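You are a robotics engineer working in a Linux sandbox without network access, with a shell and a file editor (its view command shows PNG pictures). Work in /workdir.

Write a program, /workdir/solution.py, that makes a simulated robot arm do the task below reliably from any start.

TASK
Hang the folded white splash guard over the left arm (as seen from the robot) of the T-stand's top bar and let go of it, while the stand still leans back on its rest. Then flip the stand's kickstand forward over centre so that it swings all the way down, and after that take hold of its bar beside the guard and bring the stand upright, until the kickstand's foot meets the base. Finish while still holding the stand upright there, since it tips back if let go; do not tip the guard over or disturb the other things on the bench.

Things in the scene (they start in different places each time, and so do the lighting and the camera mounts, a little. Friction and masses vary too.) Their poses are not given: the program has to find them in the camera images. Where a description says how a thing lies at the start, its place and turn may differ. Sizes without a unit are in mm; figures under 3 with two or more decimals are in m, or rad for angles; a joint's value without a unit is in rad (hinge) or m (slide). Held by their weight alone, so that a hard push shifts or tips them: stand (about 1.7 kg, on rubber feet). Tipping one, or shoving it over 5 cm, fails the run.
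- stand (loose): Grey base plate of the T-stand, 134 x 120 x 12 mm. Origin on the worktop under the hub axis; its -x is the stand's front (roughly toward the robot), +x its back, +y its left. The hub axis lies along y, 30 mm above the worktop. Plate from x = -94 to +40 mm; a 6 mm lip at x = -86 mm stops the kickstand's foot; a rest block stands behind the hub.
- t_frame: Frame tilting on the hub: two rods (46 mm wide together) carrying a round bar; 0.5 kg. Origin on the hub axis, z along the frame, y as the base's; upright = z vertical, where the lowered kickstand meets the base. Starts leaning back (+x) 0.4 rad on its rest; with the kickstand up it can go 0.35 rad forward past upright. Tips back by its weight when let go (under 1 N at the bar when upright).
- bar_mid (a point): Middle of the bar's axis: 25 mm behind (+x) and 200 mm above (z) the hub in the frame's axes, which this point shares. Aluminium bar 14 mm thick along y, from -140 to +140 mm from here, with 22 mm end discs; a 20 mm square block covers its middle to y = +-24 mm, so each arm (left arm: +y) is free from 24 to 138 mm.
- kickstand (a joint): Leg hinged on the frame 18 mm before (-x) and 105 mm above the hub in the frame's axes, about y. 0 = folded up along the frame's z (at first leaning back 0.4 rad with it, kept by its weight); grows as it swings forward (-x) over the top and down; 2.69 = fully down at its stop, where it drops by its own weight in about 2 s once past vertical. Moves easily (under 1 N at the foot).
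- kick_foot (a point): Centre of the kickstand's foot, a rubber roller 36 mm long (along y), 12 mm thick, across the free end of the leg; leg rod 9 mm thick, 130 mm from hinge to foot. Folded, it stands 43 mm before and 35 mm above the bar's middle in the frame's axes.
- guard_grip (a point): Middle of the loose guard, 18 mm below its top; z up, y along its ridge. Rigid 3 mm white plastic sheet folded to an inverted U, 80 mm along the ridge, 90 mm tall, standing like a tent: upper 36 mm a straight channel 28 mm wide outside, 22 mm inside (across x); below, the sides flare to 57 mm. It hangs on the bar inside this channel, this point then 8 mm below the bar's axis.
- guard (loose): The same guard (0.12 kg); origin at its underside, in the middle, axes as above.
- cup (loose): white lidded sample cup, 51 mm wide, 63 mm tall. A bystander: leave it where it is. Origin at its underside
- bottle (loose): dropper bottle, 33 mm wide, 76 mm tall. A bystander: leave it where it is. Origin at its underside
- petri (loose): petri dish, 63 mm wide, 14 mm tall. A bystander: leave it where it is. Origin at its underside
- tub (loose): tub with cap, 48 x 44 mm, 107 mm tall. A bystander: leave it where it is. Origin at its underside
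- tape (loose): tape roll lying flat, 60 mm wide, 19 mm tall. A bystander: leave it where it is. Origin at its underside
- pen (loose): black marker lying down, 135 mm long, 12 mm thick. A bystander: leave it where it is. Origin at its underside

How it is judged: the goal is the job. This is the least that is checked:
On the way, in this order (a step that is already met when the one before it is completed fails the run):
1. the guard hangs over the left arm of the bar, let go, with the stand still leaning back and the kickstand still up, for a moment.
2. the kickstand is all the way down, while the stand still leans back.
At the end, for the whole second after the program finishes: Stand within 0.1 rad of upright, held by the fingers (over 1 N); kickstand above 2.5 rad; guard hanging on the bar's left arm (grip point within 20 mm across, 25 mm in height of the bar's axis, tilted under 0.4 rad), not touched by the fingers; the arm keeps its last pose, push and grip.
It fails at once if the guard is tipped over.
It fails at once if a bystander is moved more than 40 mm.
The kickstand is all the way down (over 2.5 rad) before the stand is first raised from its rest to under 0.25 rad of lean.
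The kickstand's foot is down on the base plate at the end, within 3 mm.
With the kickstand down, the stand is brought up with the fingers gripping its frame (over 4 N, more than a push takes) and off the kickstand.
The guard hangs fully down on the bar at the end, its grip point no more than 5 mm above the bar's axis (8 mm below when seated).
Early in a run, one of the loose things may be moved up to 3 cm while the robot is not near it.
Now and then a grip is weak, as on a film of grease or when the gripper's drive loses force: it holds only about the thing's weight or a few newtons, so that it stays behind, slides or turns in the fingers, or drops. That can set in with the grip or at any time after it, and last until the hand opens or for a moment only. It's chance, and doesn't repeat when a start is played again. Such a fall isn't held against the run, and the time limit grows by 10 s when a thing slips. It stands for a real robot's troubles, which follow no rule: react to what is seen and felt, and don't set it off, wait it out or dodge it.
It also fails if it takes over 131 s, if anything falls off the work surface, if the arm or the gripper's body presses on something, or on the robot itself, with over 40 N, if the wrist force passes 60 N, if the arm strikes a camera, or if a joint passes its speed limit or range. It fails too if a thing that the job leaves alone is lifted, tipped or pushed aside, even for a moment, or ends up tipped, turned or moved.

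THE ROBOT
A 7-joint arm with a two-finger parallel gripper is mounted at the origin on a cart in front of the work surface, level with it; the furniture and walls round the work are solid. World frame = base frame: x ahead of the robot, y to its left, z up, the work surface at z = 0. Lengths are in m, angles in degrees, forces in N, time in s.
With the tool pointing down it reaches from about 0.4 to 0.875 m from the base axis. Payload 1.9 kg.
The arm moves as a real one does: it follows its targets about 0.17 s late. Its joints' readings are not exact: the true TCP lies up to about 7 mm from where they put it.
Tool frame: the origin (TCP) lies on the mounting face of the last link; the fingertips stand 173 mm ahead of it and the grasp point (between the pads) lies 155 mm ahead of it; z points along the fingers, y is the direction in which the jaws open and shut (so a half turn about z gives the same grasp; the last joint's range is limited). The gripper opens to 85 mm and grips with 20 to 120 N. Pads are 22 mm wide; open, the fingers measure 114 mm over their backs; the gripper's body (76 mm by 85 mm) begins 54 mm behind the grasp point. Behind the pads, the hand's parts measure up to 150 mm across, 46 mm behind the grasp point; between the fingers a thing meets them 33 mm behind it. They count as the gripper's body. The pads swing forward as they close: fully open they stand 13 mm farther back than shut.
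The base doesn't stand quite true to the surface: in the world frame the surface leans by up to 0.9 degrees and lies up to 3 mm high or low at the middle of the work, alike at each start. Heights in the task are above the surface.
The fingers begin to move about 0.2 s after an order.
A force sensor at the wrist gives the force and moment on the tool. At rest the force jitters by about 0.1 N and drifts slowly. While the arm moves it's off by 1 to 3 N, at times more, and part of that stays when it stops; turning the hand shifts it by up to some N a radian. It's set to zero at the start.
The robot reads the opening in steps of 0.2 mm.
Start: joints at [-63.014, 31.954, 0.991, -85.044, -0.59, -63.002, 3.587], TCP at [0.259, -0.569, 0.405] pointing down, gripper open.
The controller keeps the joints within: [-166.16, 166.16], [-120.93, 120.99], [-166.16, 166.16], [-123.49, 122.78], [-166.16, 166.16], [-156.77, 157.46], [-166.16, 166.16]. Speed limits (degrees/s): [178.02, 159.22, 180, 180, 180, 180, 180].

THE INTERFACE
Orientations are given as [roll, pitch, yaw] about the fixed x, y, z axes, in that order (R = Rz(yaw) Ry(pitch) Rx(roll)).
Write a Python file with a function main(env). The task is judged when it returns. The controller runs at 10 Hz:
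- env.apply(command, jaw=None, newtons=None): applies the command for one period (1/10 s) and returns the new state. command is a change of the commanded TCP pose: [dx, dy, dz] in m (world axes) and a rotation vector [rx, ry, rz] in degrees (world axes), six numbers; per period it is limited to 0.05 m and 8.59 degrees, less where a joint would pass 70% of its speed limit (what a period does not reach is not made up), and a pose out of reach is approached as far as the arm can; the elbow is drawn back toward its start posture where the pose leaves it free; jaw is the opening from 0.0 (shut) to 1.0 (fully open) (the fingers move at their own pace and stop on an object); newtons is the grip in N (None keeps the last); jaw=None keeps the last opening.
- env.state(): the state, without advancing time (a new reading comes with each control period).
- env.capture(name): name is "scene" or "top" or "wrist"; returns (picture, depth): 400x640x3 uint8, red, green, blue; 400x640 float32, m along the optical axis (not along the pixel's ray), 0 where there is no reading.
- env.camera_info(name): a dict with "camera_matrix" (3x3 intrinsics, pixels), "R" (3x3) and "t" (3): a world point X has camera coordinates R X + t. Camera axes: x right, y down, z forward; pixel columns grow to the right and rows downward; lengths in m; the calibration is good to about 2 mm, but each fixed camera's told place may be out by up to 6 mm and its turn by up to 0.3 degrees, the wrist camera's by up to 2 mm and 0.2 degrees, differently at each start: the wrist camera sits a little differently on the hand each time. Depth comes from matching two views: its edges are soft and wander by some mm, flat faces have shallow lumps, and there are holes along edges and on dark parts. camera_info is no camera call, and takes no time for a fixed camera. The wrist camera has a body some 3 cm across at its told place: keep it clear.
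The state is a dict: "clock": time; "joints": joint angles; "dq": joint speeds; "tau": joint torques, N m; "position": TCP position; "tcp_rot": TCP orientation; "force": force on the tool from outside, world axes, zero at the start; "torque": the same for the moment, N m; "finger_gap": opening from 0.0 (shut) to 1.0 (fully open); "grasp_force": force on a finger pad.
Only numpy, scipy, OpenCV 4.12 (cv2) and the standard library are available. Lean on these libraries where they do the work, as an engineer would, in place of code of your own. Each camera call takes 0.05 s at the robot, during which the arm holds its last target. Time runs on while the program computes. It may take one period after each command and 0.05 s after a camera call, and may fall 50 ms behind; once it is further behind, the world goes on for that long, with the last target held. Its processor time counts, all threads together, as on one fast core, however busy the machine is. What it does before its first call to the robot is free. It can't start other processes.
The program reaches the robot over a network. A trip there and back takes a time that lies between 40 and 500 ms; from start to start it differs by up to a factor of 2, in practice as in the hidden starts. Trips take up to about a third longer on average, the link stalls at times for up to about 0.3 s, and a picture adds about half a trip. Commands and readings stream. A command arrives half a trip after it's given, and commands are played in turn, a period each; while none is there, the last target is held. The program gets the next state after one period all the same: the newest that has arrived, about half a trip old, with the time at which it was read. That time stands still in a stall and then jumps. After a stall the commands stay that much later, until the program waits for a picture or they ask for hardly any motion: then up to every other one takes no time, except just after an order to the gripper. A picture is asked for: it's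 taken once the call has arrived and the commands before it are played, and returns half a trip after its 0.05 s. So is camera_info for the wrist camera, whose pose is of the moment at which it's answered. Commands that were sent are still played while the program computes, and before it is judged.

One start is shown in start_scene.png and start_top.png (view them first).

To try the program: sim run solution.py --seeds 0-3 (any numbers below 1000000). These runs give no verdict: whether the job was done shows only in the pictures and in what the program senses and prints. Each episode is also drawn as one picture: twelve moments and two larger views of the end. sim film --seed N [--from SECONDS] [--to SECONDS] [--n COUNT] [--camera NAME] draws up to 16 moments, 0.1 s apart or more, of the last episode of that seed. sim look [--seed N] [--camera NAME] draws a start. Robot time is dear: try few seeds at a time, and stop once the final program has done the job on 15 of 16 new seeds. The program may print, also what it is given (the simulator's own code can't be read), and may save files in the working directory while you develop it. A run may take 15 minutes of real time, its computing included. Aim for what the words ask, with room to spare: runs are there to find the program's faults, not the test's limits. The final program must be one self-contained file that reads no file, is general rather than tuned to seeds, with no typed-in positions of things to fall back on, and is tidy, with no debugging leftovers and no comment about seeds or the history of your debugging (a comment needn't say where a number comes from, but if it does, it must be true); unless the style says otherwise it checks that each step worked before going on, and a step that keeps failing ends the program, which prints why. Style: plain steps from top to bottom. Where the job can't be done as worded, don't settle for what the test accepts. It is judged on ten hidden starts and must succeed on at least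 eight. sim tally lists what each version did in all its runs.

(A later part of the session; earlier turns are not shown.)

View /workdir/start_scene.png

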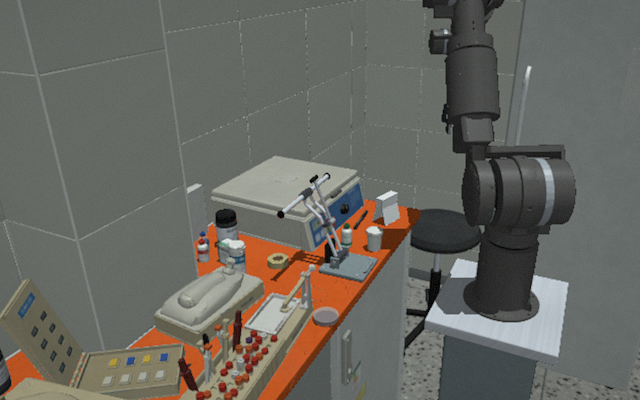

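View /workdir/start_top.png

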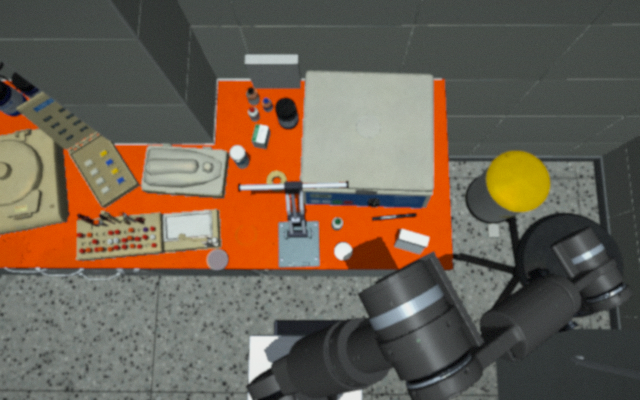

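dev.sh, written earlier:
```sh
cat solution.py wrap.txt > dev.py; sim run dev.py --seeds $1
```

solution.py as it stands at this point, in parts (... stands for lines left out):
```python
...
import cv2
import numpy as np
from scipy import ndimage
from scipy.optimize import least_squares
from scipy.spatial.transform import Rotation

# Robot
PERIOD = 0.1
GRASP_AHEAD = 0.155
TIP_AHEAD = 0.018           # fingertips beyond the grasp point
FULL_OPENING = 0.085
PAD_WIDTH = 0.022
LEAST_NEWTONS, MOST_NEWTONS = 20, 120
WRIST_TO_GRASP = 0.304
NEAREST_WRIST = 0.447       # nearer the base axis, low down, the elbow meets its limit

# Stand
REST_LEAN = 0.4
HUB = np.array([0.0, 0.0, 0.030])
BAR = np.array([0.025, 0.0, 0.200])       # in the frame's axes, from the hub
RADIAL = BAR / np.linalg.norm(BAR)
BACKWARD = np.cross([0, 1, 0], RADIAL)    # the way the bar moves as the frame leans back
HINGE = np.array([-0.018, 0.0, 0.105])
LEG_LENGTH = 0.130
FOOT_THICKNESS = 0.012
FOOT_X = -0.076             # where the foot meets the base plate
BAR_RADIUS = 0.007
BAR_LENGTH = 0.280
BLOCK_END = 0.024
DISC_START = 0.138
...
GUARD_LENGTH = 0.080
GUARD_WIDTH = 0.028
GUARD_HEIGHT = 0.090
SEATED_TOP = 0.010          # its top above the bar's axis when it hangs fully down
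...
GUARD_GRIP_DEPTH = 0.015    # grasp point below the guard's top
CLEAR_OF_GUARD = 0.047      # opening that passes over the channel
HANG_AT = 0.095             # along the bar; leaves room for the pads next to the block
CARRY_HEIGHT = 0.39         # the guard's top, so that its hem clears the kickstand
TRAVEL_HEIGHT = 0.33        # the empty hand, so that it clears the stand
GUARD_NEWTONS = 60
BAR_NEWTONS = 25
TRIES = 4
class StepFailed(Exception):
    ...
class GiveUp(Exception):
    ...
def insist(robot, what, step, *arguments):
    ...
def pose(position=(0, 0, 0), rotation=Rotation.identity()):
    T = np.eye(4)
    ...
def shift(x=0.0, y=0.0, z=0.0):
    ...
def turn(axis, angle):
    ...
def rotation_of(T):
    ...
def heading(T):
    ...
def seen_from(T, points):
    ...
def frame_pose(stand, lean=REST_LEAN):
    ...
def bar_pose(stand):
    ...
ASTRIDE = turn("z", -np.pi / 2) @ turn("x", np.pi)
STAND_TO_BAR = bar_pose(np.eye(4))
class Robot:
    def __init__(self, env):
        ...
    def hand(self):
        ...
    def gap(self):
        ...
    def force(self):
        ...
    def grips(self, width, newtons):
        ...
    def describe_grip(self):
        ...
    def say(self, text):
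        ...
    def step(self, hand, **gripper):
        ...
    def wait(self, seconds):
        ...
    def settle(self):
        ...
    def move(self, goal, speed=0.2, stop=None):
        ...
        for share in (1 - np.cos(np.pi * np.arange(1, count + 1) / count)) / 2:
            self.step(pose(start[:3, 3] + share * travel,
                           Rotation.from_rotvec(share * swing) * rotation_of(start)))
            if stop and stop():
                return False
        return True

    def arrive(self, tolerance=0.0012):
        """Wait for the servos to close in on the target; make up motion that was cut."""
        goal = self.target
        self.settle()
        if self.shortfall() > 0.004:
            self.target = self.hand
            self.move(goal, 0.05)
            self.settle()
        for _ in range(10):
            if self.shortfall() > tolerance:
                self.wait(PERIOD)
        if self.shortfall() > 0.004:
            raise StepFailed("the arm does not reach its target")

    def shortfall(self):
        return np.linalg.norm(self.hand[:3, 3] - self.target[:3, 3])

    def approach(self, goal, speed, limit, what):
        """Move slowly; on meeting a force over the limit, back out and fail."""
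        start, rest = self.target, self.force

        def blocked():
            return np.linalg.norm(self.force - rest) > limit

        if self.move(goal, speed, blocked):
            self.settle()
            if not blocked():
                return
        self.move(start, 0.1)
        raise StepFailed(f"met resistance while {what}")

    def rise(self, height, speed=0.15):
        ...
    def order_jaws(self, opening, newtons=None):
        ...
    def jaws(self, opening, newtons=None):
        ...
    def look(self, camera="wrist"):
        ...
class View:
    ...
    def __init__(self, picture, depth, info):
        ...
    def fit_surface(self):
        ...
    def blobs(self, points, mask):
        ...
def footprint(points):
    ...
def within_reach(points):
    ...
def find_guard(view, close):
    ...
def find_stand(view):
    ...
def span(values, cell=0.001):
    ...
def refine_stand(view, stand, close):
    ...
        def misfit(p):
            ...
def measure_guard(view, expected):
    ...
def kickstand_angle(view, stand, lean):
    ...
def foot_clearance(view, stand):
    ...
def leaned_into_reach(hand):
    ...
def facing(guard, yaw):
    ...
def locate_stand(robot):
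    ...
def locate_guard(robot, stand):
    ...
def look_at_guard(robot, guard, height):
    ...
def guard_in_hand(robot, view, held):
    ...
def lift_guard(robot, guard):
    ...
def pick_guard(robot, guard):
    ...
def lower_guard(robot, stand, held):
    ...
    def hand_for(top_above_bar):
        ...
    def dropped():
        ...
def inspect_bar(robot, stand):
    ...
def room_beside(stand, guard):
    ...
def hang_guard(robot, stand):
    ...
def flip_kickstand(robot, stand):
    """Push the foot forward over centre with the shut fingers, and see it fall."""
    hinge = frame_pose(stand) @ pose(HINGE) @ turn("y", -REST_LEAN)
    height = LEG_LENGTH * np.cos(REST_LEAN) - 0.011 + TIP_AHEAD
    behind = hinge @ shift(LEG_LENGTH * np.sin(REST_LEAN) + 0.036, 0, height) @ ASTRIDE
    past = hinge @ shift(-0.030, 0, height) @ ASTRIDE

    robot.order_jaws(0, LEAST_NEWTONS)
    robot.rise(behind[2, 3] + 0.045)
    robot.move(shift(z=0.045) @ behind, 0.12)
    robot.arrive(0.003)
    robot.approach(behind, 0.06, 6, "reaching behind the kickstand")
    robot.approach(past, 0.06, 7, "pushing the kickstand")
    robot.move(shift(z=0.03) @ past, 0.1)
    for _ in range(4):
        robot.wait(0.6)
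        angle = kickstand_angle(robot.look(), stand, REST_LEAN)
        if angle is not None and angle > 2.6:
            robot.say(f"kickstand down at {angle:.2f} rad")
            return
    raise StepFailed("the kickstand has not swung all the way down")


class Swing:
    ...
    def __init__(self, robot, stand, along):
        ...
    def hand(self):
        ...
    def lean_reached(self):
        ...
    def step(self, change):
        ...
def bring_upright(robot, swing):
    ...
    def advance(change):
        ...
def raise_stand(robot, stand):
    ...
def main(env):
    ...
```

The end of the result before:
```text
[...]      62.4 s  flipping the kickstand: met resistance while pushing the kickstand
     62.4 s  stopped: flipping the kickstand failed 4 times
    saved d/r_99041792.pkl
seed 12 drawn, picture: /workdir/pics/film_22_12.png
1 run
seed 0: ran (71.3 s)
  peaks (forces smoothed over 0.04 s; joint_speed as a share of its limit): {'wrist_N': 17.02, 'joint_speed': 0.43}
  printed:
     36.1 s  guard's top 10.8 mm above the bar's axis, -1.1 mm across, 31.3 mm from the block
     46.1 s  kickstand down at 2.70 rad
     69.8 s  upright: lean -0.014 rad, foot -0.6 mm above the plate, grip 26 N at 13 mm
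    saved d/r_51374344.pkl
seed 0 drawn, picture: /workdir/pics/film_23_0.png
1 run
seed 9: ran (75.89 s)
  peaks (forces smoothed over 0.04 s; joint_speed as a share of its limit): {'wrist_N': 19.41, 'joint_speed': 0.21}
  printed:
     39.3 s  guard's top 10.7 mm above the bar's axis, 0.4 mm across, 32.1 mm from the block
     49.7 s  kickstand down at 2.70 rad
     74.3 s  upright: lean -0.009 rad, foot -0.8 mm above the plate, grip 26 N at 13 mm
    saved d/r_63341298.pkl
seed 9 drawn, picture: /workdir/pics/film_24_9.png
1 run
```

```bash
cd /workdir; python3 - <<'E'
import pickle,numpy as np
for f,a,b in(('99041792',41.5,45),('51374344',40,45)):
  for c,k,st in pickle.load(open(f'd/r_{f}.pkl','rb'))['log']:
    if a<st['clock']<b: print(round(st['clock'],1),k,st['force'].round(1),st['torque'].round(2),(c[:3]*1e3).round(1),(st['position']*1e3).round(1),round(st['finger_gap']*85,1),round(st['grasp_force']))
  print()
E
sim film --seed 12 --from 42 --to 45 --n 9 --camera wrist; sim film --seed 12 --from 42 --to 45 --n 6 --camera scene
```

```text
41.6 {} [-1.   0.2  0.2] [-0.01 -0.03 -0.  ] [ 0.   0.  -5.8] [551.9 100.8 464.9] 0.0 0
41.7 {} [-0.4  0.4  0.7] [-0.03 -0.02  0.  ] [ 0.   0.  -5.8] [551.6 100.7 463.3] 0.0 0
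41.8 {} [-0.6  0.6  1. ] [-0.02 -0.02  0.01] [ 0.   0.  -5.4] [551.4 100.6 460.7] 0.0 0
41.9 {} [0.2 0.2 0.3] [-0.04 -0.04  0.  ] [ 0.   0.  -4.7] [551.6 100.7 455.1] 0.0 0
42.0 {} [ 0.2  0.2 -0.5] [-0.   -0.01  0.  ] [ 0.   0.  -3.6] [552.  101.4 448.2] 0.0 0
42.1 {} [-0.6  0.3 -0.2] [-0.02 -0.06 -0.01] [ 0.   0.  -2.2] [552.2 101.4 441.7] 0.0 0
42.2 {} [-0.6  0.9 -0.4] [-0.02 -0.03  0.01] [ 0.   0.  -0.8] [552.3 101.4 436.3] 0.0 0
42.3 {} [-1.4 -0.5  0.2] [-0.02 -0.02 -0.  ] [0. 0. 0.] [552.3 101.5 430.4] 0.0 0
42.4 {} [-1.   0.3  1.1] [-0.02 -0.02  0.  ] [0. 0. 0.] [552.2 101.7 426.2] 0.0 0
42.5 {} [-0.8  0.1  0.1] [-0.01 -0.04  0.  ] [0. 0. 0.] [552.3 101.7 423.4] 0.0 0
42.6 {} [-0.9  0.5  0.5] [-0.01 -0.04 -0.01] [0. 0. 0.] [552.2 101.7 421.8] 0.0 0
43.0 {} [-0.6  0.1  0. ] [-0.   -0.02 -0.01] [0. 0. 0.] [552.2 101.6 421.1] 0.0 0
43.1 {} [-0.6  0.1  0.1] [-0.   -0.03 -0.01] [-0.3  0.   0. ] [552.2 101.6 421.1] 0.0 0
43.2 {} [-0.6  0.   0.1] [-0.01 -0.03 -0.01] [-0.9  0.1  0. ] [552.2 101.6 421.1] 0.0 0
43.3 {} [-0.7  0.   0. ] [ 0.   -0.02 -0.01] [-1.6  0.2  0. ] [552.2 101.6 421.1] 0.0 0
43.4 {} [-0.6 -0.   0. ] [ 0.   -0.02 -0.01] [-2.2  0.3  0. ] [552.2 101.6 421. ] 0.0 0
43.5 {} [-0.6  0.2  0.3] [-0.01 -0.02  0.  ] [-2.7  0.3  0. ] [552.  101.6 420.8] 0.0 0
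43.6 {} [-0.3 -0.   0.1] [-0.   -0.03 -0.01] [-3.3  0.4  0. ] [551.6 101.5 420.3] 0.0 0
43.7 {} [-0.3  0.2  0.7] [-0.04 -0.03  0.  ] [-3.8  0.5  0. ] [550.7 101.3 419.2] 0.0 0
43.8 {} [-0.5  0.6 -0.2] [-0.02 -0.03  0.  ] [-4.3  0.5  0. ] [549. 102. 418.] 0.0 0
43.9 {} [-0.4 -0.   0.2] [-0.03 -0.03  0.  ] [-4.7  0.6  0. ] [546.4 103.1 418.5] 0.0 0
44.0 {} [-0.7  0.2  0.3] [-0.01 -0.02  0.01] [-5.1  0.6  0. ] [542.9 104.4 419.8] 0.0 0
44.1 {} [-0.4 -0.3  0.3] [ 0.01 -0.01 -0.  ] [-5.4  0.7  0. ] [539.5 104.8 420.6] 0.0 0
44.2 {} [0.6 1.2 0.7] [-0.01 -0.13  0.02] [-5.7  0.7  0. ] [535.3 104.7 420.9] -0.0 0
44.3 {} [ 4.4 -0.2 10.6] [ 0.01 -0.76 -0.01] [-5.8  0.7  0. ] [531.2 105.  421.9] -0.0 4
44.4 {} [ 7.4 -1.5 17. ] [-0.1  -1.17 -0.01] [ 2.3 -0.3 -0. ] [527.5 105.4 422.9] -0.0 7
44.5 {} [-0.   2.   1.5] [-0.02 -0.08  0.02] [ 6.4 -0.8 -0. ] [520.7 106.1 422.2] -0.0 0
44.6 {} [-0.2  0.3  0.4] [-0.03 -0.06  0.01] [ 9.2 -1.2 -0. ] [515.1 106.9 421. ] -0.0 0
44.7 {} [-1.   0.8  0.2] [-0.03  0.    0.02] [10.2 -1.3 -0. ] [509.8 107.5 421. ] -0.0 0
44.8 {} [-0.2  0.3  0.6] [-0.02 -0.02  0.01] [ 9.2 -1.2 -0. ] [508.2 107.6 421.6] -0.0 0
44.9 {} [-1.3  0.2 -0.7] [ 0.    0.06 -0.01] [ 6.4 -0.8 -0. ] [508.7 107.7 421.2] 0.0 0
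45.0 {} [-1.2  0.3  0.3] [ 0.01  0.01 -0.  ] [ 2.3 -0.3 -0. ] [516.8 107.  421.8] 0.0 0

40.1 {} [ 0.9 -0.1  0. ] [-0.   -0.04  0.  ] [0. 0. 0.] [566.7  69.2 419.7] 0.0 0
40.2 {} [ 0.9 -0.1  0.1] [ 0.   -0.03 -0.  ] [-0.3  0.1  0. ] [566.7  69.2 419.7] 0.0 0
40.3 {} [ 0.9 -0.2  0. ] [-0.   -0.03  0.01] [-0.9  0.2  0. ] [566.7  69.2 419.7] 0.0 0
40.4 {} [ 0.9 -0.1  0.1] [-0.   -0.03  0.01] [-1.6  0.3  0. ] [566.6  69.2 419.7] 0.0 0
40.5 {} [ 1.3 -0.2  0.2] [-0.01 -0.04  0.  ] [-2.1  0.4  0. ] [566.5  69.3 419.5] 0.0 0
40.6 {} [ 1.1 -0.2  0.5] [ 0.01 -0.03  0.01] [-2.7  0.5  0. ] [566.   69.9 418.9] 0.0 0
40.7 {} [ 0.8 -0.4  0.4] [ 0.   -0.02  0.  ] [-3.3  0.6  0. ] [565.1  70.6 417.9] 0.0 0
40.8 {} [ 0.5 -0.3  0.1] [-0.01 -0.02  0.  ] [-3.8  0.7  0. ] [563.7  71.3 416.6] 0.0 0
40.9 {} [ 0.3 -0.4  0. ] [-0.01 -0.02  0.01] [-4.2  0.8  0. ] [561.3  72.1 416.8] 0.0 0
41.0 {} [ 0.6 -0.2  0.2] [ 0.01 -0.03  0.  ] [-4.7  0.9  0. ] [558.3  73.1 418.1] 0.0 0
41.1 {} [ 0.8 -0.1 -0.1] [-0.01 -0.04 -0.  ] [-5.  1.  0.] [554.7  73.2 419.1] 0.0 0
41.2 {} [ 1.4 -0.7  0.6] [ 0.01 -0.07  0.  ] [-5.3  1.   0. ] [550.8  73.2 419.6] -0.0 0
41.3 {} [ 1.7  0.1 -0. ] [ 0.01 -0.09  0.01] [-5.6  1.1  0. ] [546.5  73.8 419.8] -0.0 0
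41.4 {} [ 1.6 -1.3 -0.6] [-0.06 -0.09  0.  ] [-5.8  1.1  0. ] [541.7  74.5 419.9] -0.0 0
41.5 {} [ 1.  -0.7  0.5] [-0.01 -0.06  0.01] [-5.9  1.2  0. ] [536.5  75.7 419.8] -0.0 0
41.6 {} [ 0.7 -0.7  0.1] [-0.02 -0.05  0.  ] [-6.   1.2  0. ] [531.1  76.7 419.8] -0.0 0
41.7 {} [ 1.3 -0.6  0.1] [-0.02 -0.05 -0.  ] [-6.   1.2  0. ] [525.9  77.8 419.9] -0.0 0
41.8 {} [ 0.2 -1.2 -0.1] [-0.03 -0.05 -0.  ] [-5.9  1.2  0. ] [519.6  79.  419.9] -0.0 0
41.9 {} [ 1.  -1.1  0.2] [-0.02 -0.05  0.  ] [-5.8  1.1  0. ] [513.7  80.2 419.9] -0.0 0
42.0 {} [ 1.4 -0.9 -0.2] [-0.02 -0.03  0.  ] [-5.6  1.1  0. ] [508.1  81.3 420. ] -0.0 0
42.1 {} [ 1.2 -0.8 -0.4] [-0.01 -0.03  0.  ] [-5.3  1.   0. ] [502.2  82.4 419.9] -0.0 0
42.2 {} [ 2.1 -0.4  0.6] [-0.01 -0.04 -0.  ] [-5.  1.  0.] [496.4  83.6 420. ] -0.0 0
42.3 {} [ 1.5 -0.8  0.2] [-0.01 -0.04 -0.  ] [-4.7  0.9  0. ] [490.7  84.7 420. ] -0.0 0
42.4 {} [ 0.5 -0.7  0.5] [-0.01 -0.03 -0.  ] [-4.2  0.8  0. ] [485.1  85.8 420. ] -0.0 0
42.5 {} [-0.  -0.9  0.1] [-0.01 -0.02 -0.  ] [-3.8  0.7  0. ] [479.9  86.8 420.1] -0.0 0
42.6 {} [ 1.4 -0.7 -0.1] [ 0.   -0.02  0.  ] [-3.3  0.6  0. ] [474.9  87.8 420.1] 0.0 0
42.7 {} [ 1.2 -0.6 -0.1] [-0.01 -0.02  0.  ] [-2.7  0.5  0. ] [470.4  88.7 420.1] 0.0 0
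42.8 {} [ 1.7 -0.3  0.3] [-0.02 -0.03  0.01] [-2.1  0.4  0. ] [466.3  89.5 420.1] 0.0 0
42.9 {} [ 0.4 -0.2 -0.5] [-0.01 -0.01 -0.  ] [-1.6  0.3  0. ] [462.6  90.2 420.1] 0.0 0
43.0 {} [0.9 0.  0.1] [-0.01 -0.01 -0.01] [-0.9  0.2  0. ] [459.5  90.8 420.1] 0.0 0
43.1 {} [ 0.9 -0.1 -0.2] [-0.01 -0.03  0.  ] [-0.3  0.1  0. ] [456.9  91.3 420.1] 0.0 0
43.2 {} [ 0.9 -0.3  0.5] [-0.01 -0.03 -0.  ] [0. 0. 0.] [455.   91.7 420.1] 0.0 0
43.3 {} [ 0.7 -0.1 -0. ] [ 0.   -0.02  0.  ] [0. 0. 0.] [453.4  92.  420.1] 0.0 0
43.4 {} [ 0.6 -0.3 -0.2] [ 0.   -0.01 -0.  ] [0. 0. 0.] [452.6  92.1 420.1] 0.0 0
43.5 {} [ 0.7 -0.2 -0.3] [ 0.   -0.02  0.  ] [0. 0. 0.] [452.3  92.2 420.1] 0.0 0
43.9 {} [ 0.5 -0.1 -0.1] [-0.   -0.02  0.01] [0. 0. 0.] [452.   92.1 420.2] 0.0 0
43.9 {} [ 0.7 -0.3 -0.1] [-0.   -0.02  0.  ] [0.  0.  2.9] [452.   92.1 420.2] 0.0 0
44.1 {} [ 0.8 -0.4 -0.1] [-0.01 -0.02 -0.  ] [0.  0.  7.5] [451.9  92.1 420.2] 0.0 0
44.2 {} [ 0.7 -0.3 -0.2] [-0.01 -0.02  0.  ] [0.  0.  9.3] [451.9  92.1 420.2] 0.0 0
44.3 {} [ 0.9 -0.3 -0.3] [-0.01 -0.01 -0.  ] [0.  0.  7.5] [451.8  92.1 420.2] 0.0 0
44.4 {} [ 0.  -0.1 -1. ] [-0.01 -0.04 -0.  ] [0.  0.  2.9] [450.9  91.9 420.9] 0.0 0
44.5 {} [ 0.2  1.1 -1.8] [-0.02 -0.01  0.01] [0. 0. 0.] [449.8  91.7 426.4] 0.0 0
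44.6 {} [ 0.6 -0.7  0.1] [-0.02 -0.03 -0.01] [0. 0. 0.] [450.9  92.1 436.4] 0.0 0
44.6 {} [ 1.5 -1.4  0.6] [-0.01 -0.02  0.  ] [0. 0. 0.] [451.3  92.4 444.1] 0.0 0
44.8 {} [ 0.5 -0.4 -0.8] [-0.   -0.01 -0.  ] [0. 0. 0.] [451.5  92.5 448.5] 0.0 0
44.9 {} [ 0.6 -0.5 -0.1] [-0.01 -0.02  0.  ] [0. 0. 0.] [451.7  92.6 449.6] 0.0 0
45.0 {} [ 1.1 -0.5 -0.4] [-0.02 -0.02  0.  ] [0. 0. 0.] [451.7  92.6 449.9] 0.0 0

picture: /workdir/pics/part_0_12.png
picture: /workdir/pics/part_1_12.png
```

View /workdir/pics/part_0_12.png

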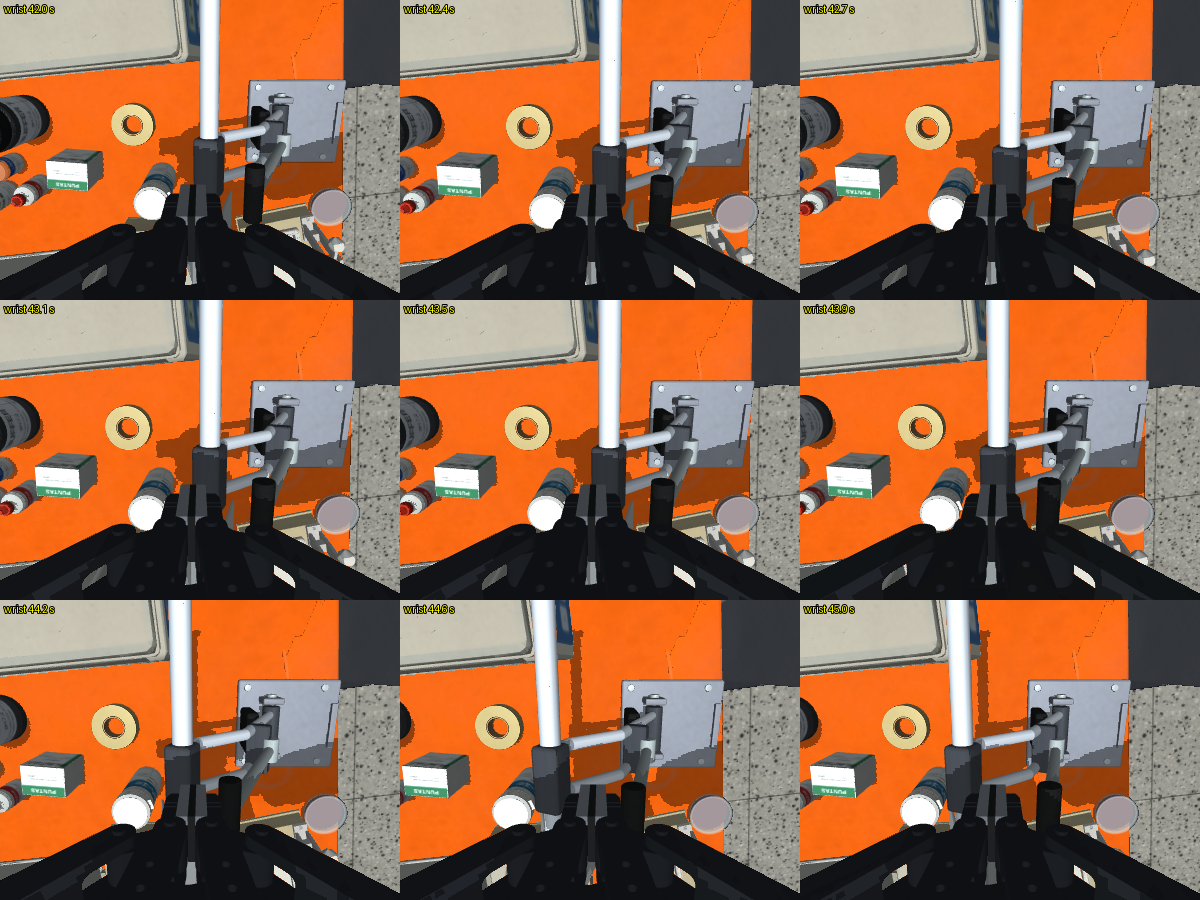

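```bash
cd /workdir; python3 - <<'E'
s=open('solution.py').read()
def rep(a,b):
    global s
    assert a in s,a
    s=s.replace(a,b)
a=s.index("    def move(");b=s.index("    def arrive(")
s=s[:a]+'''    def follow(self, path, seconds, stop=None):
        """Ease along path(0) to path(1). False if stop() cut the motion short."""
        count = int(np.ceil(seconds / PERIOD))
        for share in (1 - np.cos(np.pi * np.arange(1, count + 1) / count)) / 2:
            self.step(path(share))
            if stop and stop():
                return False
        return True

    def move(self, goal, speed, stop=None):
        """Move in a straight line, at about this speed and turning at about 1 rad/s at most."""
        start = self.target
        travel = goal[:3, 3] - start[:3, 3]
        swing = (rotation_of(goal) * rotation_of(start).inv()).as_rotvec()

        def line(share):
            return pose(start[:3, 3] + share * travel,
                        Rotation.from_rotvec(share * swing) * rotation_of(start))

        return self.follow(line, 1.5 * max(np.linalg.norm(travel) / speed, np.linalg.norm(swing), 0.2), stop)

'''+s[b:]
rep('''    def approach(self, goal, speed, limit, what):
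        """Move slowly; on meeting a force over the limit, back out and fail."""
        start, rest = self.target, self.force

        def blocked():
            return np.linalg.norm(self.force - rest) > limit

''','''    def force_watch(self):
        """A test of whether the hand has run into something since now."""
        rest = self.force
        return lambda: np.linalg.norm(self.force - rest) > BUMP_NEWTONS

    def approach(self, goal, speed, what):
        """Move slowly; on running into something, back out and fail."""
        start, blocked = self.target, self.force_watch()
''')
s=s.replace(', 6, "',', "')
rep("TRIES = 4","BUMP_NEWTONS = 6\nTRIES = 4")
rep("PAD_WIDTH = 0.022\n","PAD_WIDTH = 0.022\nFINGER_THICKNESS = 0.0145\n")
a=s.index("    hinge = frame_pose(stand) @ pose(HINGE) @ turn");b=s.index("    for _ in range(4):\n        robot.wait(0.6)")
s=s[:a]+'''    hinge = frame_pose(stand) @ pose(HINGE) @ turn("y", -REST_LEAN)

    def arc(share):
        # The fingers rise a little faster than the foot: if the rubber had to slide up
        # their backs, it could wedge.
        lean = np.interp(share, (0, 1), (REST_LEAN + 0.13, -0.4))
        overlap = np.interp(share, (0, 1), (0.016, 0.010))
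        return hinge @ shift(x=LEG_LENGTH * np.sin(lean) + FOOT_THICKNESS / 2 + FINGER_THICKNESS,
                             z=LEG_LENGTH * np.cos(lean) - overlap + TIP_AHEAD) @ ASTRIDE

    above = shift(z=0.055) @ arc(0)
    robot.order_jaws(0, LEAST_NEWTONS)
    robot.rise(above[2, 3])
    robot.move(above, 0.12)
    robot.arrive(0.003)
    robot.approach(arc(0), 0.06, "reaching behind the kickstand")
    if not robot.follow(arc, 3.0, robot.force_watch()):
        raise StepFailed("the kickstand resists the push")
    robot.rise(above[2, 3], 0.1)
'''+s[b:]
open('solution.py','w').write(s)
E
cat > flip.py <<'E'
import pickle,numpy as np,sys
for f in sys.argv[1:]:
    L=pickle.load(open(f,'rb'))['log'];i=[i for i,l in enumerate(L) if l[1].get('newtons')==20][-1];j=next(k for k in range(i+1,len(L)) if L[k][1])
    F=np.array([l[2]['force'] for l in L[i:j]]);print(f,'flip peak',np.linalg.norm(F-np.median(F,0),axis=1).max().round(1),'grip press',[np.max([l[2]['force'][2] for l in L[i:i+14]]).round(1) for i,l in enumerate(L) if l[1].get('newtons')==20][:-1])
E
sh dev.sh 12 | tee o.txt; python3 flip.py $(grep -o 'd/r_.*pkl' o.txt); cat solution.py
```

```text
seed 12: ran (74.4 s)
  peaks (forces smoothed over 0.04 s; joint_speed as a share of its limit): {'wrist_N': 17.71, 'joint_speed': 0.39}
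  printed:
     38.7 s  guard's top 10.4 mm above the bar's axis, -0.4 mm across, 31.5 mm from the block
     48.6 s  kickstand down at 2.69 rad
     72.8 s  upright: lean -0.008 rad, foot -0.6 mm above the plate, grip 27 N at 13 mm
    saved d/r_26224176.pkl
seed 12 drawn, picture: /workdir/pics/film_25_12.png
1 run
d/r_26224176.pkl flip peak 2.2 grip press [np.float64(6.1)]
"""Hang the splash guard on the T-stand, flip its kickstand down and bring it upright.

Poses are 4x4 matrices in the world frame, lengths in m, angles in rad. "The hand" is
the tool frame shifted to the grasp point. A stand pose has its origin on the worktop
under the hub; a guard pose has its origin in the middle of the guard's top face.
"""
import cv2
import numpy as np
from scipy import ndimage
from scipy.optimize import least_squares
from scipy.spatial.transform import Rotation

# Robot
PERIOD = 0.1
GRASP_AHEAD = 0.155
TIP_AHEAD = 0.018           # fingertips beyond the grasp point
FULL_OPENING = 0.085
PAD_WIDTH = 0.022
FINGER_THICKNESS = 0.0145
LEAST_NEWTONS, MOST_NEWTONS = 20, 120
WRIST_TO_GRASP = 0.304
NEAREST_WRIST = 0.447       # nearer the base axis, low down, the elbow meets its limit

# Stand
REST_LEAN = 0.4
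HUB = np.array([0.0, 0.0, 0.030])
BAR = np.array([0.025, 0.0, 0.200])       # in the frame's axes, from the hub
RADIAL = BAR / np.linalg.norm(BAR)
BACKWARD = np.cross([0, 1, 0], RADIAL)    # the way the bar moves as the frame leans back
HINGE = np.array([-0.018, 0.0, 0.105])
LEG_LENGTH = 0.130
FOOT_THICKNESS = 0.012
FOOT_X = -0.076             # where the foot meets the base plate
BAR_RADIUS = 0.007
BAR_LENGTH = 0.280
BLOCK_END = 0.024
DISC_START = 0.138

# Guard
GUARD_LENGTH = 0.080
GUARD_WIDTH = 0.028
GUARD_HEIGHT = 0.090
SEATED_TOP = 0.010          # its top above the bar's axis when it hangs fully down

# Plan
GUARD_GRIP_DEPTH = 0.015    # grasp point below the guard's top
CLEAR_OF_GUARD = 0.047      # opening that passes over the channel
HANG_AT = 0.095             # along the bar; leaves room for the pads next to the block
CARRY_HEIGHT = 0.39         # the guard's top, so that its hem clears the kickstand
TRAVEL_HEIGHT = 0.33        # the empty hand, so that it clears the stand
GUARD_NEWTONS = 60
BAR_NEWTONS = 25
BUMP_NEWTONS = 6
TRIES = 4


class StepFailed(Exception):
    """One try at a step did not work; the message says why."""


class GiveUp(Exception):
    """The job cannot go on."""


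def insist(robot, what, step, *arguments):
    """Run step(robot, *arguments) until it works, a few times at most."""
    for _ in range(TRIES):
        try:
            return step(robot, *arguments)
        except StepFailed as why:
            robot.say(f"{what}: {why}")
    raise GiveUp(f"{what} failed {TRIES} times")


# ---------------------------------------------------------------- geometry

def pose(position=(0, 0, 0), rotation=Rotation.identity()):
    T = np.eye(4)
    T[:3, :3] = rotation.as_matrix()
    T[:3, 3] = position
    return T


def shift(x=0.0, y=0.0, z=0.0):
    return pose((x, y, z))


def turn(axis, angle):
    return pose(rotation=Rotation.from_euler(axis, angle))


def rotation_of(T):
    return Rotation.from_matrix(T[:3, :3])


def heading(T):
    return np.arctan2(T[1, 0], T[0, 0])


def seen_from(T, points):
    """World points in the axes of pose T."""
    return (points - T[:3, 3]) @ T[:3, :3]


def frame_pose(stand, lean=REST_LEAN):
    return stand @ pose(HUB) @ turn("y", lean)


def bar_pose(stand):
    """The middle of the resting bar, with the stand's axes."""
    return frame_pose(stand) @ pose(BAR) @ turn("y", -REST_LEAN)


# The hand pointing down, jaws across a thing's x axis, camera on its -y side.
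ASTRIDE = turn("z", -np.pi / 2) @ turn("x", np.pi)
STAND_TO_BAR = bar_pose(np.eye(4))


# ---------------------------------------------------------------- robot

class Robot:
    def __init__(self, env):
        self.env = env
        self.state = env.state()
        self.target = self.hand

    @property
    def hand(self):
        rotation = Rotation.from_euler("xyz", self.state["tcp_rot"], degrees=True)
        return pose(self.state["position"], rotation) @ shift(z=GRASP_AHEAD)

    @property
    def gap(self):
        return self.state["finger_gap"] * FULL_OPENING

    @property
    def force(self):
        return np.array(self.state["force"])

    def grips(self, width, newtons):
        """Whether the fingers squeeze a thing of this width about as hard as ordered."""
        return abs(self.gap - width) < 0.004 and self.state["grasp_force"] > 0.6 * newtons

    def describe_grip(self):
        return f"{self.state['grasp_force']:.0f} N at {self.gap * 1e3:.0f} mm"

    def say(self, text):
        print(f"{self.state['clock']:5.1f} s  {text}")

    def step(self, hand, **gripper):
        """Command one period's motion, to this hand pose."""
        old, new = (T @ shift(z=-GRASP_AHEAD) for T in (self.target, hand))
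        rotation = (rotation_of(new) * rotation_of(old).inv()).as_rotvec(degrees=True)
        self.state = self.env.apply(np.r_[new[:3, 3] - old[:3, 3], rotation], **gripper)
        self.target = hand

    def wait(self, seconds):
        for _ in range(round(seconds / PERIOD)):
            self.step(self.target)

    def settle(self):
        """Wait until the state shows the outcome of all commands sent so far."""
        self.wait(0.4)
        self.env.camera_info("wrist")   # answered only once the commands are played
        self.wait(PERIOD)

    def follow(self, path, seconds, stop=None):
        """Ease along path(0) to path(1). False if stop() cut the motion short."""
        count = int(np.ceil(seconds / PERIOD))
        for share in (1 - np.cos(np.pi * np.arange(1, count + 1) / count)) / 2:
            self.step(path(share))
            if stop and stop():
                return False
        return True

    def move(self, goal, speed, stop=None):
        """Move in a straight line, at about this speed and turning at about 1 rad/s at most."""
        start = self.target
        travel = goal[:3, 3] - start[:3, 3]
        swing = (rotation_of(goal) * rotation_of(start).inv()).as_rotvec()

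        def line(share):
            return pose(start[:3, 3] + share * travel,
                        Rotation.from_rotvec(share * swing) * rotation_of(start))

        return self.follow(line, 1.5 * max(np.linalg.norm(travel) / speed, np.linalg.norm(swing), 0.2), stop)

    def arrive(self, tolerance=0.0012):
        """Wait for the servos to close in on the target; make up motion that was cut."""
        goal = self.target
        self.settle()
        if self.shortfall() > 0.004:
            self.target = self.hand
            self.move(goal, 0.05)
            self.settle()
        for _ in range(10):
            if self.shortfall() > tolerance:
                self.wait(PERIOD)
        if self.shortfall() > 0.004:
            raise StepFailed("the arm does not reach its target")

    def shortfall(self):
        return np.linalg.norm(self.hand[:3, 3] - self.target[:3, 3])

    def force_watch(self):
        """A test of whether the hand has run into something since now."""
        rest = self.force
        return lambda: np.linalg.norm(self.force - rest) > BUMP_NEWTONS

    def approach(self, goal, speed, what):
        """Move slowly; on running into something, back out and fail."""
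        start, blocked = self.target, self.force_watch()
        if self.move(goal, speed, blocked):
            self.settle()
            if not blocked():
                return
        self.move(start, 0.1)
        raise StepFailed(f"met resistance while {what}")

    def rise(self, height, speed=0.15):
        """Go straight up until the grasp point is at least this high."""
        if self.target[2, 3] < height:
            self.move(shift(z=height - self.target[2, 3]) @ self.target, speed)

    def order_jaws(self, opening, newtons=None):
        self.step(self.target, jaw=opening / FULL_OPENING, newtons=newtons)

    def jaws(self, opening, newtons=None):
        """Open or close the fingers and wait until they have stopped."""
        self.order_jaws(opening, newtons)
        self.settle()
        for _ in range(10):
            before = self.gap
            self.wait(0.2)
            if abs(self.gap - before) < 0.0003:
                break

    def look(self, camera="wrist"):
        self.wait(0.4)
        picture, depth = self.env.capture(camera)
        view = View(picture, depth, self.env.camera_info(camera))
        self.wait(PERIOD)
        return view


# ---------------------------------------------------------------- vision

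class View:
    """One picture as world points, and the plane of the worktop in it."""

    def __init__(self, picture, depth, info):
        K = info["camera_matrix"]
        v, u = np.indices(depth.shape)
        rays = np.dstack([(u - K[0, 2]) / K[0, 0], (v - K[1, 2]) / K[1, 1], np.ones(depth.shape)])
        self.points = (rays * depth[..., None] - info["t"]) @ info["R"]
        self.valid = depth > 0
        self.brightness = picture.min(axis=2)
        self.surface = self.fit_surface()

    def fit_surface(self):
        points = self.points[::4, ::4][self.valid[::4, ::4]]
        points = points[(abs(points[:, 2]) < 0.02) & (np.hypot(*points[:, :2].T) > 0.35)]
        if len(points) < 200:
            raise StepFailed("the worktop is not in view")
        terms = np.c_[points[:, :2] - points[:, :2].mean(axis=0), np.ones(len(points))]
        a, b, height = least_squares(lambda p: terms @ p - points[:, 2],
                                     [0, 0, np.median(points[:, 2])], lambda p: terms,
                                     loss="cauchy", f_scale=0.001).x
        return pose([*points[:, :2].mean(axis=0), height], Rotation.from_rotvec([b, -a, 0]))

    def blobs(self, points, mask):
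        """The points of each connected patch of the mask."""
        mask = mask & self.valid
        closed = cv2.morphologyEx(mask.astype(np.uint8), cv2.MORPH_CLOSE, np.ones((3, 3)))
        labels, _ = ndimage.label(closed)
        for label, window in enumerate(ndimage.find_objects(labels), 1):
            patch = (labels[window] == label) & mask[window]
            if patch.sum() > 30:
                yield points[window][patch]


def footprint(points):
    """Centre, length, width and yaw (with y along the length) of points seen from above."""
    centre, (a, b), degrees = cv2.minAreaRect((points[:, :2] * 1000).astype(np.float32))
    yaw = np.radians(degrees) + (np.pi / 2 if a > b else 0)
    yaw = (yaw + np.pi / 2) % np.pi - np.pi / 2
    return np.array(centre) / 1000, max(a, b) / 1000, min(a, b) / 1000, yaw


def within_reach(points):
    radius = np.hypot(points[..., 0], points[..., 1])
    return (radius > 0.35) & (radius < 0.875) & (points[..., 0] > 0)


def find_guard(view, close):
    """The guard standing on the worktop: the patch at its height with its top's size."""
    below, above, tolerance = (0.004, 0.015, 0.016) if close else (0.022, 0.1, 0.035)
    points = seen_from(view.surface, view.points)
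    level = (points[..., 2] > GUARD_HEIGHT - below) & (points[..., 2] < GUARD_HEIGHT + above)
    found = []
    for blob in view.blobs(points, within_reach(view.points) & level):
        centre, length, width, yaw = footprint(blob)
        top = np.percentile(blob[:, 2], 70)
        misfit = abs(length - GUARD_LENGTH) + abs(width - GUARD_WIDTH) + 2 * abs(top - GUARD_HEIGHT)
        if misfit < tolerance:
            found.append((misfit, view.surface @ shift(*centre, top) @ turn("z", yaw)))
    if not found:
        raise StepFailed("the guard is not seen standing on the worktop")
    return min(found, key=lambda item: item[0])[1]


def find_stand(view):
    """Roughly, from above: the long thin patch at the height of the resting bar."""
    height = STAND_TO_BAR[2, 3]
    points = seen_from(view.surface, view.points)
    found = []
    for blob in view.blobs(points, within_reach(view.points) & (abs(points[..., 2] - height - 0.03) < 0.05)):
        centre, _, _, yaw = footprint(blob)
        arms = blob[abs((blob[:, :2] - centre) @ [-np.sin(yaw), np.cos(yaw)]) > 0.04]
        if len(arms) < 30:
            continue
        centre, length, width, yaw = footprint(arms)
        misfit = abs(length - BAR_LENGTH) + abs(width - 2 * BAR_RADIUS)
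        if misfit < 0.06:
            found.append((misfit, view.surface @ shift(*centre, height) @ turn("z", yaw)))
    if not found:
        raise StepFailed("the stand's bar is not seen")
    return min(found, key=lambda item: item[0])[1] @ np.linalg.inv(STAND_TO_BAR)


def span(values, cell=0.001):
    """Both ends of the longest densely filled stretch of values."""
    counts, edges = np.histogram(values, np.arange(values.min() - cell, values.max() + 2 * cell, cell))
    counts = ndimage.uniform_filter1d(counts.astype(float), 3)
    dense = counts > 0.35 * np.percentile(counts[counts > 0], 75)
    labels, _ = ndimage.label(ndimage.binary_closing(np.pad(dense, 4), np.ones(5))[4:-4])
    run = max(ndimage.find_objects(labels), key=lambda s: s[0].stop - s[0].start)[0]
    return edges[run.start], edges[run.stop]


def refine_stand(view, stand, close):
    """Fit a cylinder to the bare bar, then place it lengthwise by the block's left end.

    A close view shows only a short piece of bar beside the guard, so it keeps the yaw.
    """
    bare_end = HANG_AT - GUARD_LENGTH / 2 - 0.007 if close else 0.125
    bar = bar_pose(stand)
    points = view.points[view.valid]
    points = points[(abs(seen_from(bar, points)) < (0.05, 0.17, 0.03)).all(axis=1)]
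    for window in (0.045, 0.012, 0.012):
        x, y, z = seen_from(bar, points).T
        bare = (abs(x) < window) & (z > -0.006) & (z < 0.016)
        bare &= (abs(y) > BLOCK_END + 0.004) & (y > -0.125) & (y < bare_end)
        if bare.sum() < 150:
            raise StepFailed("the bar is not where it was expected")
        x, y, z = x[bare], y[bare], z[bare]
        yaw_weight = 1e3 if close else 0.02

        def misfit(p):
            return np.r_[np.hypot(x - p[0] + p[2] * y, z - p[1]) - BAR_RADIUS, yaw_weight * p[2]]

        across, up, yaw = least_squares(misfit, [np.median(x), np.median(z) - BAR_RADIUS, 0],
                                        loss="soft_l1", f_scale=0.0007, x_scale=[1, 1, 20]).x
        bar = bar @ shift(across, 0, up) @ turn("z", yaw)
        x, y, z = seen_from(bar @ turn("y", REST_LEAN), points).T
        block = (abs(x) < 0.012) & (z > 0.004) & (z < 0.0125) & (np.hypot(x, z) > 0.0093)
        block &= abs(y) < BLOCK_END + (0.008 if close else 0.05)
        if block.sum() < 100:
            raise StepFailed("the bar's block is not seen")
        low, high = span(y[block])
        if not 0.015 < high - low < 2 * BLOCK_END + 0.008:
            raise StepFailed("the bar's block is not seen clearly")
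        bar = bar @ shift(y=high - BLOCK_END)
    return bar @ np.linalg.inv(STAND_TO_BAR)


def measure_guard(view, expected):
    """The guard's pose near an expected one, from its top face and that face's -y end."""
    points = seen_from(expected, view.points)
    near = (abs(points) < (0.024, 0.075, 0.04)).all(axis=2) & (view.brightness > 60)
    near = points[near & view.valid]
    strip = near[(abs(near[:, 0]) < 0.007) & (abs(near[:, 1]) < 0.025)]
    if len(strip) < 300:
        return None
    slope, height = least_squares(lambda p: p[0] * strip[:, 1] + p[1] - strip[:, 2],
                                  [0, np.median(strip[:, 2])], loss="cauchy", f_scale=0.001).x
    face = shift(z=height) @ turn("x", np.arctan(slope))
    top = seen_from(face, near)
    top = top[abs(top[:, 2]) < 0.0018]
    left, right = span(top[:, 0], 0.0005)
    end, _ = span(top[:, 1], 0.0005)
    if abs(right - left - GUARD_WIDTH) > 0.007:
        return None
    return expected @ face @ shift((left + right) / 2, end + GUARD_LENGTH / 2)


def kickstand_angle(view, stand, lean):
    """The leg's joint angle, from its points ahead of the frame; None if it is not seen."""
    x, y, z = seen_from(frame_pose(stand, lean) @ pose(HINGE), view.points[view.valid]).T
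    radius, angle = np.hypot(x, z), np.arctan2(-x, z)
    leg = (abs(y) < 0.006) & (radius > 0.06) & (radius < 0.11) & (angle > -0.15) & (angle < 2.85)
    if leg.sum() < 30:
        return None
    return np.median(angle[leg] + np.sign(angle[leg] - lean) * 0.004 / radius[leg])


def foot_clearance(view, stand):
    """The gap between the lowered foot and the base plate."""
    x, y, z = seen_from(stand @ shift(FOOT_X), view.points[view.valid]).T
    foot = (abs(x) < 0.008) & (abs(y) > 0.007) & (abs(y) < 0.016) & (z > 0.019) & (z < 0.045)
    plate = (abs(x - 0.01) < 0.012) & (abs(y) > 0.024) & (abs(y) < 0.045) & (z < 0.02)
    if foot.sum() < 15 or plate.sum() < 15:
        raise StepFailed("the kickstand's foot is not seen over the base plate")
    return np.percentile(z[foot], 70) - np.median(z[plate]) - FOOT_THICKNESS


# ---------------------------------------------------------------- the guard

def leaned_into_reach(hand):
    """Lean the hand outward about its grasp point where the elbow could not fold enough."""
    x, y, _ = position = hand[:3, 3]
    radius = np.hypot(x, y)
    lean = np.arcsin(max(NEAREST_WRIST - radius, 0) / WRIST_TO_GRASP)
    return pose(position, Rotation.from_rotvec(np.array([-y, x, 0]) * lean / radius) * rotation_of(hand))


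def facing(guard, yaw):
    """The guard's pose or its half turn, whichever is headed nearer to yaw."""
    return guard if np.cos(heading(guard) - yaw) > 0 else guard @ turn("z", np.pi)


def locate_stand(robot):
    return find_stand(robot.look("top"))


def locate_guard(robot, stand):
    """The guard's rough pose from the top camera; if it is hidden, move the arm aside."""
    try:
        return find_guard(robot.look("top"), close=False)
    except StepFailed:
        robot.rise(TRAVEL_HEIGHT)
        robot.move(bar_pose(stand) @ shift(y=HANG_AT, z=0.15) @ ASTRIDE, 0.25)
        return find_guard(robot.look("top"), close=False)


def look_at_guard(robot, guard, height):
    """Look at the standing guard from this far above it. Returns its exact pose."""
    robot.order_jaws(FULL_OPENING)
    robot.move(leaned_into_reach(guard @ shift(z=height) @ ASTRIDE), 0.15)
    return facing(find_guard(robot.look(), close=True), heading(guard))


def guard_in_hand(robot, view, held):
    """The guard's pose in the hand's axes, measured anew; None if it is not there."""
    if abs(robot.gap - GUARD_WIDTH) > 0.005:
        return None
    guard = measure_guard(view, robot.hand @ held)
    return None if guard is None else np.linalg.inv(robot.hand) @ guard


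def lift_guard(robot, guard):
    """Grip the guard by its channel and lift it a little. Returns its pose in the hand."""
    grip = leaned_into_reach(guard @ shift(z=-GUARD_GRIP_DEPTH) @ ASTRIDE)
    above = shift(z=0.045) @ grip
    robot.order_jaws(CLEAR_OF_GUARD)
    robot.move(above, 0.06)
    robot.arrive(0.002)
    robot.approach(grip, 0.05, "reaching for the guard")
    robot.jaws(0, LEAST_NEWTONS)    # a hard squeeze would press the guard into the worktop
    trouble = f"poor grip on the guard ({robot.describe_grip()})"
    if robot.grips(GUARD_WIDTH, LEAST_NEWTONS):
        robot.move(shift(z=0.012) @ grip, 0.04)
        robot.order_jaws(0, GUARD_NEWTONS)
        robot.wait(0.2)
        held = guard_in_hand(robot, robot.look(), np.linalg.inv(grip) @ guard)
        slid = held is None or held[2, 3] + GUARD_GRIP_DEPTH > 0.004
        if not slid and robot.grips(GUARD_WIDTH, GUARD_NEWTONS):
            return held
        trouble = f"the guard did not come up firmly ({robot.describe_grip()})"
        if held is not None:    # set it back down, however far it has slid
            robot.move(shift(z=guard[2, 3] + 0.001 - (robot.hand @ held)[2, 3]) @ robot.target, 0.04)
    robot.jaws(CLEAR_OF_GUARD)
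    robot.rise(above[2, 3], 0.08)
    raise StepFailed(trouble)


def pick_guard(robot, guard):
    """Look once more from close above, in case the guard was moved, and lift it."""
    return lift_guard(robot, look_at_guard(robot, guard, 0.045))


def lower_guard(robot, stand, held):
    """Carry the guard over the left arm and lower it onto the bar. Returns the stand's pose.

    Guard and bar are measured again at each halt. Ends early if the guard has dropped.
    """
    def hand_for(top_above_bar):
        return bar_pose(stand) @ shift(y=HANG_AT, z=top_above_bar) @ np.linalg.inv(held)

    def dropped():
        return robot.gap < GUARD_WIDTH - 0.005

    high = CARRY_HEIGHT - STAND_TO_BAR[2, 3]
    robot.rise(CARRY_HEIGHT - GUARD_GRIP_DEPTH, 0.2)
    for height, speed in ((high, 0.25), (high, 0.1), (GUARD_HEIGHT + 0.025, 0.1)):
        robot.move(hand_for(height), speed, dropped)
        view = robot.look()
        held = guard_in_hand(robot, view, held)
        if held is None:
            robot.say("the guard has slipped out of the fingers")
            return stand
        if not robot.grips(GUARD_WIDTH, GUARD_NEWTONS):
            robot.say(f"the grip has weakened ({robot.describe_grip()}); squeezing harder")
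            robot.order_jaws(0, MOST_NEWTONS)
        stand = refine_stand(view, stand, close=height < high)

    robot.move(hand_for(0.06), 0.06)
    robot.approach(hand_for(0.028), 0.03, "bringing the guard's channel over the bar")
    held = guard_in_hand(robot, robot.look(), held)
    if held is not None:
        robot.approach(hand_for(SEATED_TOP + 0.002), 0.015, "seating the guard")
    return stand


def inspect_bar(robot, stand):
    """Look at the left arm. Returns the stand's pose and that of the guard on it, or None."""
    viewpoint = bar_pose(stand) @ shift(y=0.07, z=0.085) @ ASTRIDE
    robot.order_jaws(FULL_OPENING)
    robot.move(viewpoint, 0.12)
    view = robot.look()
    stand = refine_stand(view, stand, close=True)
    return stand, measure_guard(view, bar_pose(stand) @ shift(y=HANG_AT, z=SEATED_TOP))


def room_beside(stand, guard):
    """The length of bare bar between the block and the hanging guard."""
    return seen_from(bar_pose(stand), guard[:3, 3])[1] - GUARD_LENGTH / 2 - BLOCK_END


def hang_guard(robot, stand):
    """Fetch the guard, hang it, let go and see that it is seated. Returns the stand's pose."""
    guard = locate_guard(robot, stand)
    bearing = np.arctan2(guard[1, 3], guard[0, 3])
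    guard = facing(guard, bearing + 0.5)    # keeps the wrist camera away from the stand
    robot.rise(TRAVEL_HEIGHT)
    robot.move(guard @ shift(z=TRAVEL_HEIGHT - GUARD_HEIGHT) @ ASTRIDE, 0.25)
    guard = look_at_guard(robot, guard, 0.12)
    held = insist(robot, "picking up the guard", pick_guard, guard)

    for _ in range(TRIES):
        stand = insist(robot, "lowering the guard", lower_guard, stand, held)
        robot.jaws(CLEAR_OF_GUARD)
        robot.rise(bar_pose(stand)[2, 3] + 0.04, 0.06)
        stand, guard = insist(robot, "looking at the bar", inspect_bar, stand)
        if guard is None:
            raise StepFailed("the guard is not on the bar")
        across, _, up = seen_from(bar_pose(stand), guard[:3, 3])
        room = room_beside(stand, guard)
        robot.say(f"guard's top {up * 1e3:.1f} mm above the bar's axis, {across * 1e3:.1f} mm across, "
                  f"{room * 1e3:.1f} mm from the block")
        seated = abs(across) < 0.008 and up < SEATED_TOP + 0.003
        if seated and PAD_WIDTH + 0.005 < room < DISC_START - BLOCK_END - GUARD_LENGTH + 0.002:
            return stand
        held = insist(robot, "taking the guard up again", lift_guard, guard)
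    raise GiveUp("the guard does not sit right on the bar")


# ---------------------------------------------------------------- the stand

def flip_kickstand(robot, stand):
    """Push the foot forward over centre with the shut fingers, and see it fall."""
    hinge = frame_pose(stand) @ pose(HINGE) @ turn("y", -REST_LEAN)

    def arc(share):
        # The fingers rise a little faster than the foot: if the rubber had to slide up
        # their backs, it could wedge.
        lean = np.interp(share, (0, 1), (REST_LEAN + 0.13, -0.4))
        overlap = np.interp(share, (0, 1), (0.016, 0.010))
        return hinge @ shift(x=LEG_LENGTH * np.sin(lean) + FOOT_THICKNESS / 2 + FINGER_THICKNESS,
                             z=LEG_LENGTH * np.cos(lean) - overlap + TIP_AHEAD) @ ASTRIDE

    above = shift(z=0.055) @ arc(0)
    robot.order_jaws(0, LEAST_NEWTONS)
    robot.rise(above[2, 3])
    robot.move(above, 0.12)
    robot.arrive(0.003)
    robot.approach(arc(0), 0.06, "reaching behind the kickstand")
    if not robot.follow(arc, 3.0, robot.force_watch()):
        raise StepFailed("the kickstand resists the push")
    robot.rise(above[2, 3], 0.1)
    for _ in range(4):
        robot.wait(0.6)
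        angle = kickstand_angle(robot.look(), stand, REST_LEAN)
        if angle is not None and angle > 2.6:
            robot.say(f"kickstand down at {angle:.2f} rad")
            return
    raise StepFailed("the kickstand has not swung all the way down")


class Swing:
    """The hand, pointing down, on the bar's arc about the hub; the bar turns between the pads."""

    def __init__(self, robot, stand, along):
        self.robot, self.stand, self.along = robot, stand, along
        self.lean = REST_LEAN
        self.free_force = None
        self.drift = self.give = 0.0

    def hand(self):
        bar = frame_pose(self.stand, self.lean) @ pose(BAR + (self.drift + self.give) * RADIAL)
        return bar @ turn("y", -self.lean) @ shift(-0.001, self.along, 0.003) @ ASTRIDE

    def lean_reached(self):
        """The lean that the arm's latest reading corresponds to."""
        behind = self.robot.hand[:3, 3] - self.robot.target[:3, 3]
        return self.lean + behind @ frame_pose(self.stand, self.lean)[:3, :3] @ BACKWARD / BAR[2]

    def step(self, change):
        """Swing on for a period, yielding along the frame. Returns the force against raising."""
        force = (self.robot.force - self.free_force) @ frame_pose(self.stand, self.lean)[:3, :3]
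        excess = np.clip(force @ RADIAL - 3, -15, 15)   # a light press keeps the base planted
        self.drift += 4e-6 * excess
        self.give += 0.3 * (5e-5 * excess - self.give)
        self.lean += change
        self.robot.step(self.hand())
        return force @ BACKWARD


def bring_upright(robot, swing):
    """Swing the gripped frame forward until the foot is felt and seen on the base plate."""
    def advance(change):
        force = swing.step(change)
        if not robot.grips(2 * BAR_RADIUS, BAR_NEWTONS):
            raise StepFailed(f"poor grip on the bar ({robot.describe_grip()})")
        if force > 12:
            raise StepFailed("the frame does not swing freely")
        return force

    speed = 0.0
    while swing.lean > 0.03:
        speed = min(speed + 0.0005, 0.005, 0.08 * swing.lean - 0.001)
        advance(-speed)
    forces = []
    while swing.lean > -0.035:
        forces.append(advance(-0.001))
        if len(forces) > 12 and np.mean(forces[-2:]) > np.median(forces) + 1.5:
            break
    touch = swing.lean_reached()
    while swing.lean < touch:       # undo what was sent before the touch was felt
        advance(0.002)

    for _ in range(TRIES):
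        clearance = foot_clearance(robot.look(), swing.stand)
        advance(0)
        if clearance < 0.001:
            robot.say(f"upright: lean {swing.lean_reached():.3f} rad, foot {clearance * 1e3:.1f} mm "
                      f"above the plate, grip {robot.describe_grip()}")
            return
        for _ in range(round(min(clearance / -FOOT_X, 0.03) / 0.001)):
            advance(-0.001)
    raise StepFailed("the kickstand's foot does not meet the base")


def raise_stand(robot, stand):
    """Grip the bar between block and guard and bring the stand upright; lay it back on failure."""
    stand, guard = inspect_bar(robot, stand)
    if guard is None:
        raise StepFailed("the guard is not seen on the bar")
    swing = Swing(robot, stand, BLOCK_END + room_beside(stand, guard) / 2 - 0.001)
    above = shift(z=0.05) @ swing.hand()
    robot.order_jaws(0.04)
    robot.move(above, 0.08)
    robot.arrive()
    robot.approach(swing.hand(), 0.04, "reaching for the bar")
    robot.arrive()
    swing.free_force = robot.force
    robot.jaws(0, BAR_NEWTONS)
    try:
        bring_upright(robot, swing)
    except StepFailed:
        while swing.lean < REST_LEAN - 0.012:
            swing.step(0.006)
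        robot.jaws(0.04)
        robot.move(above, 0.08)
        raise


# ---------------------------------------------------------------- the job

def main(env):
    robot = Robot(env)
    try:
        stand = insist(robot, "finding the stand", locate_stand)
        stand = insist(robot, "hanging the guard", hang_guard, stand)
        insist(robot, "flipping the kickstand", flip_kickstand, stand)
        insist(robot, "raising the stand", raise_stand, stand)
    except GiveUp as why:
        robot.say(f"stopped: {why}")
```

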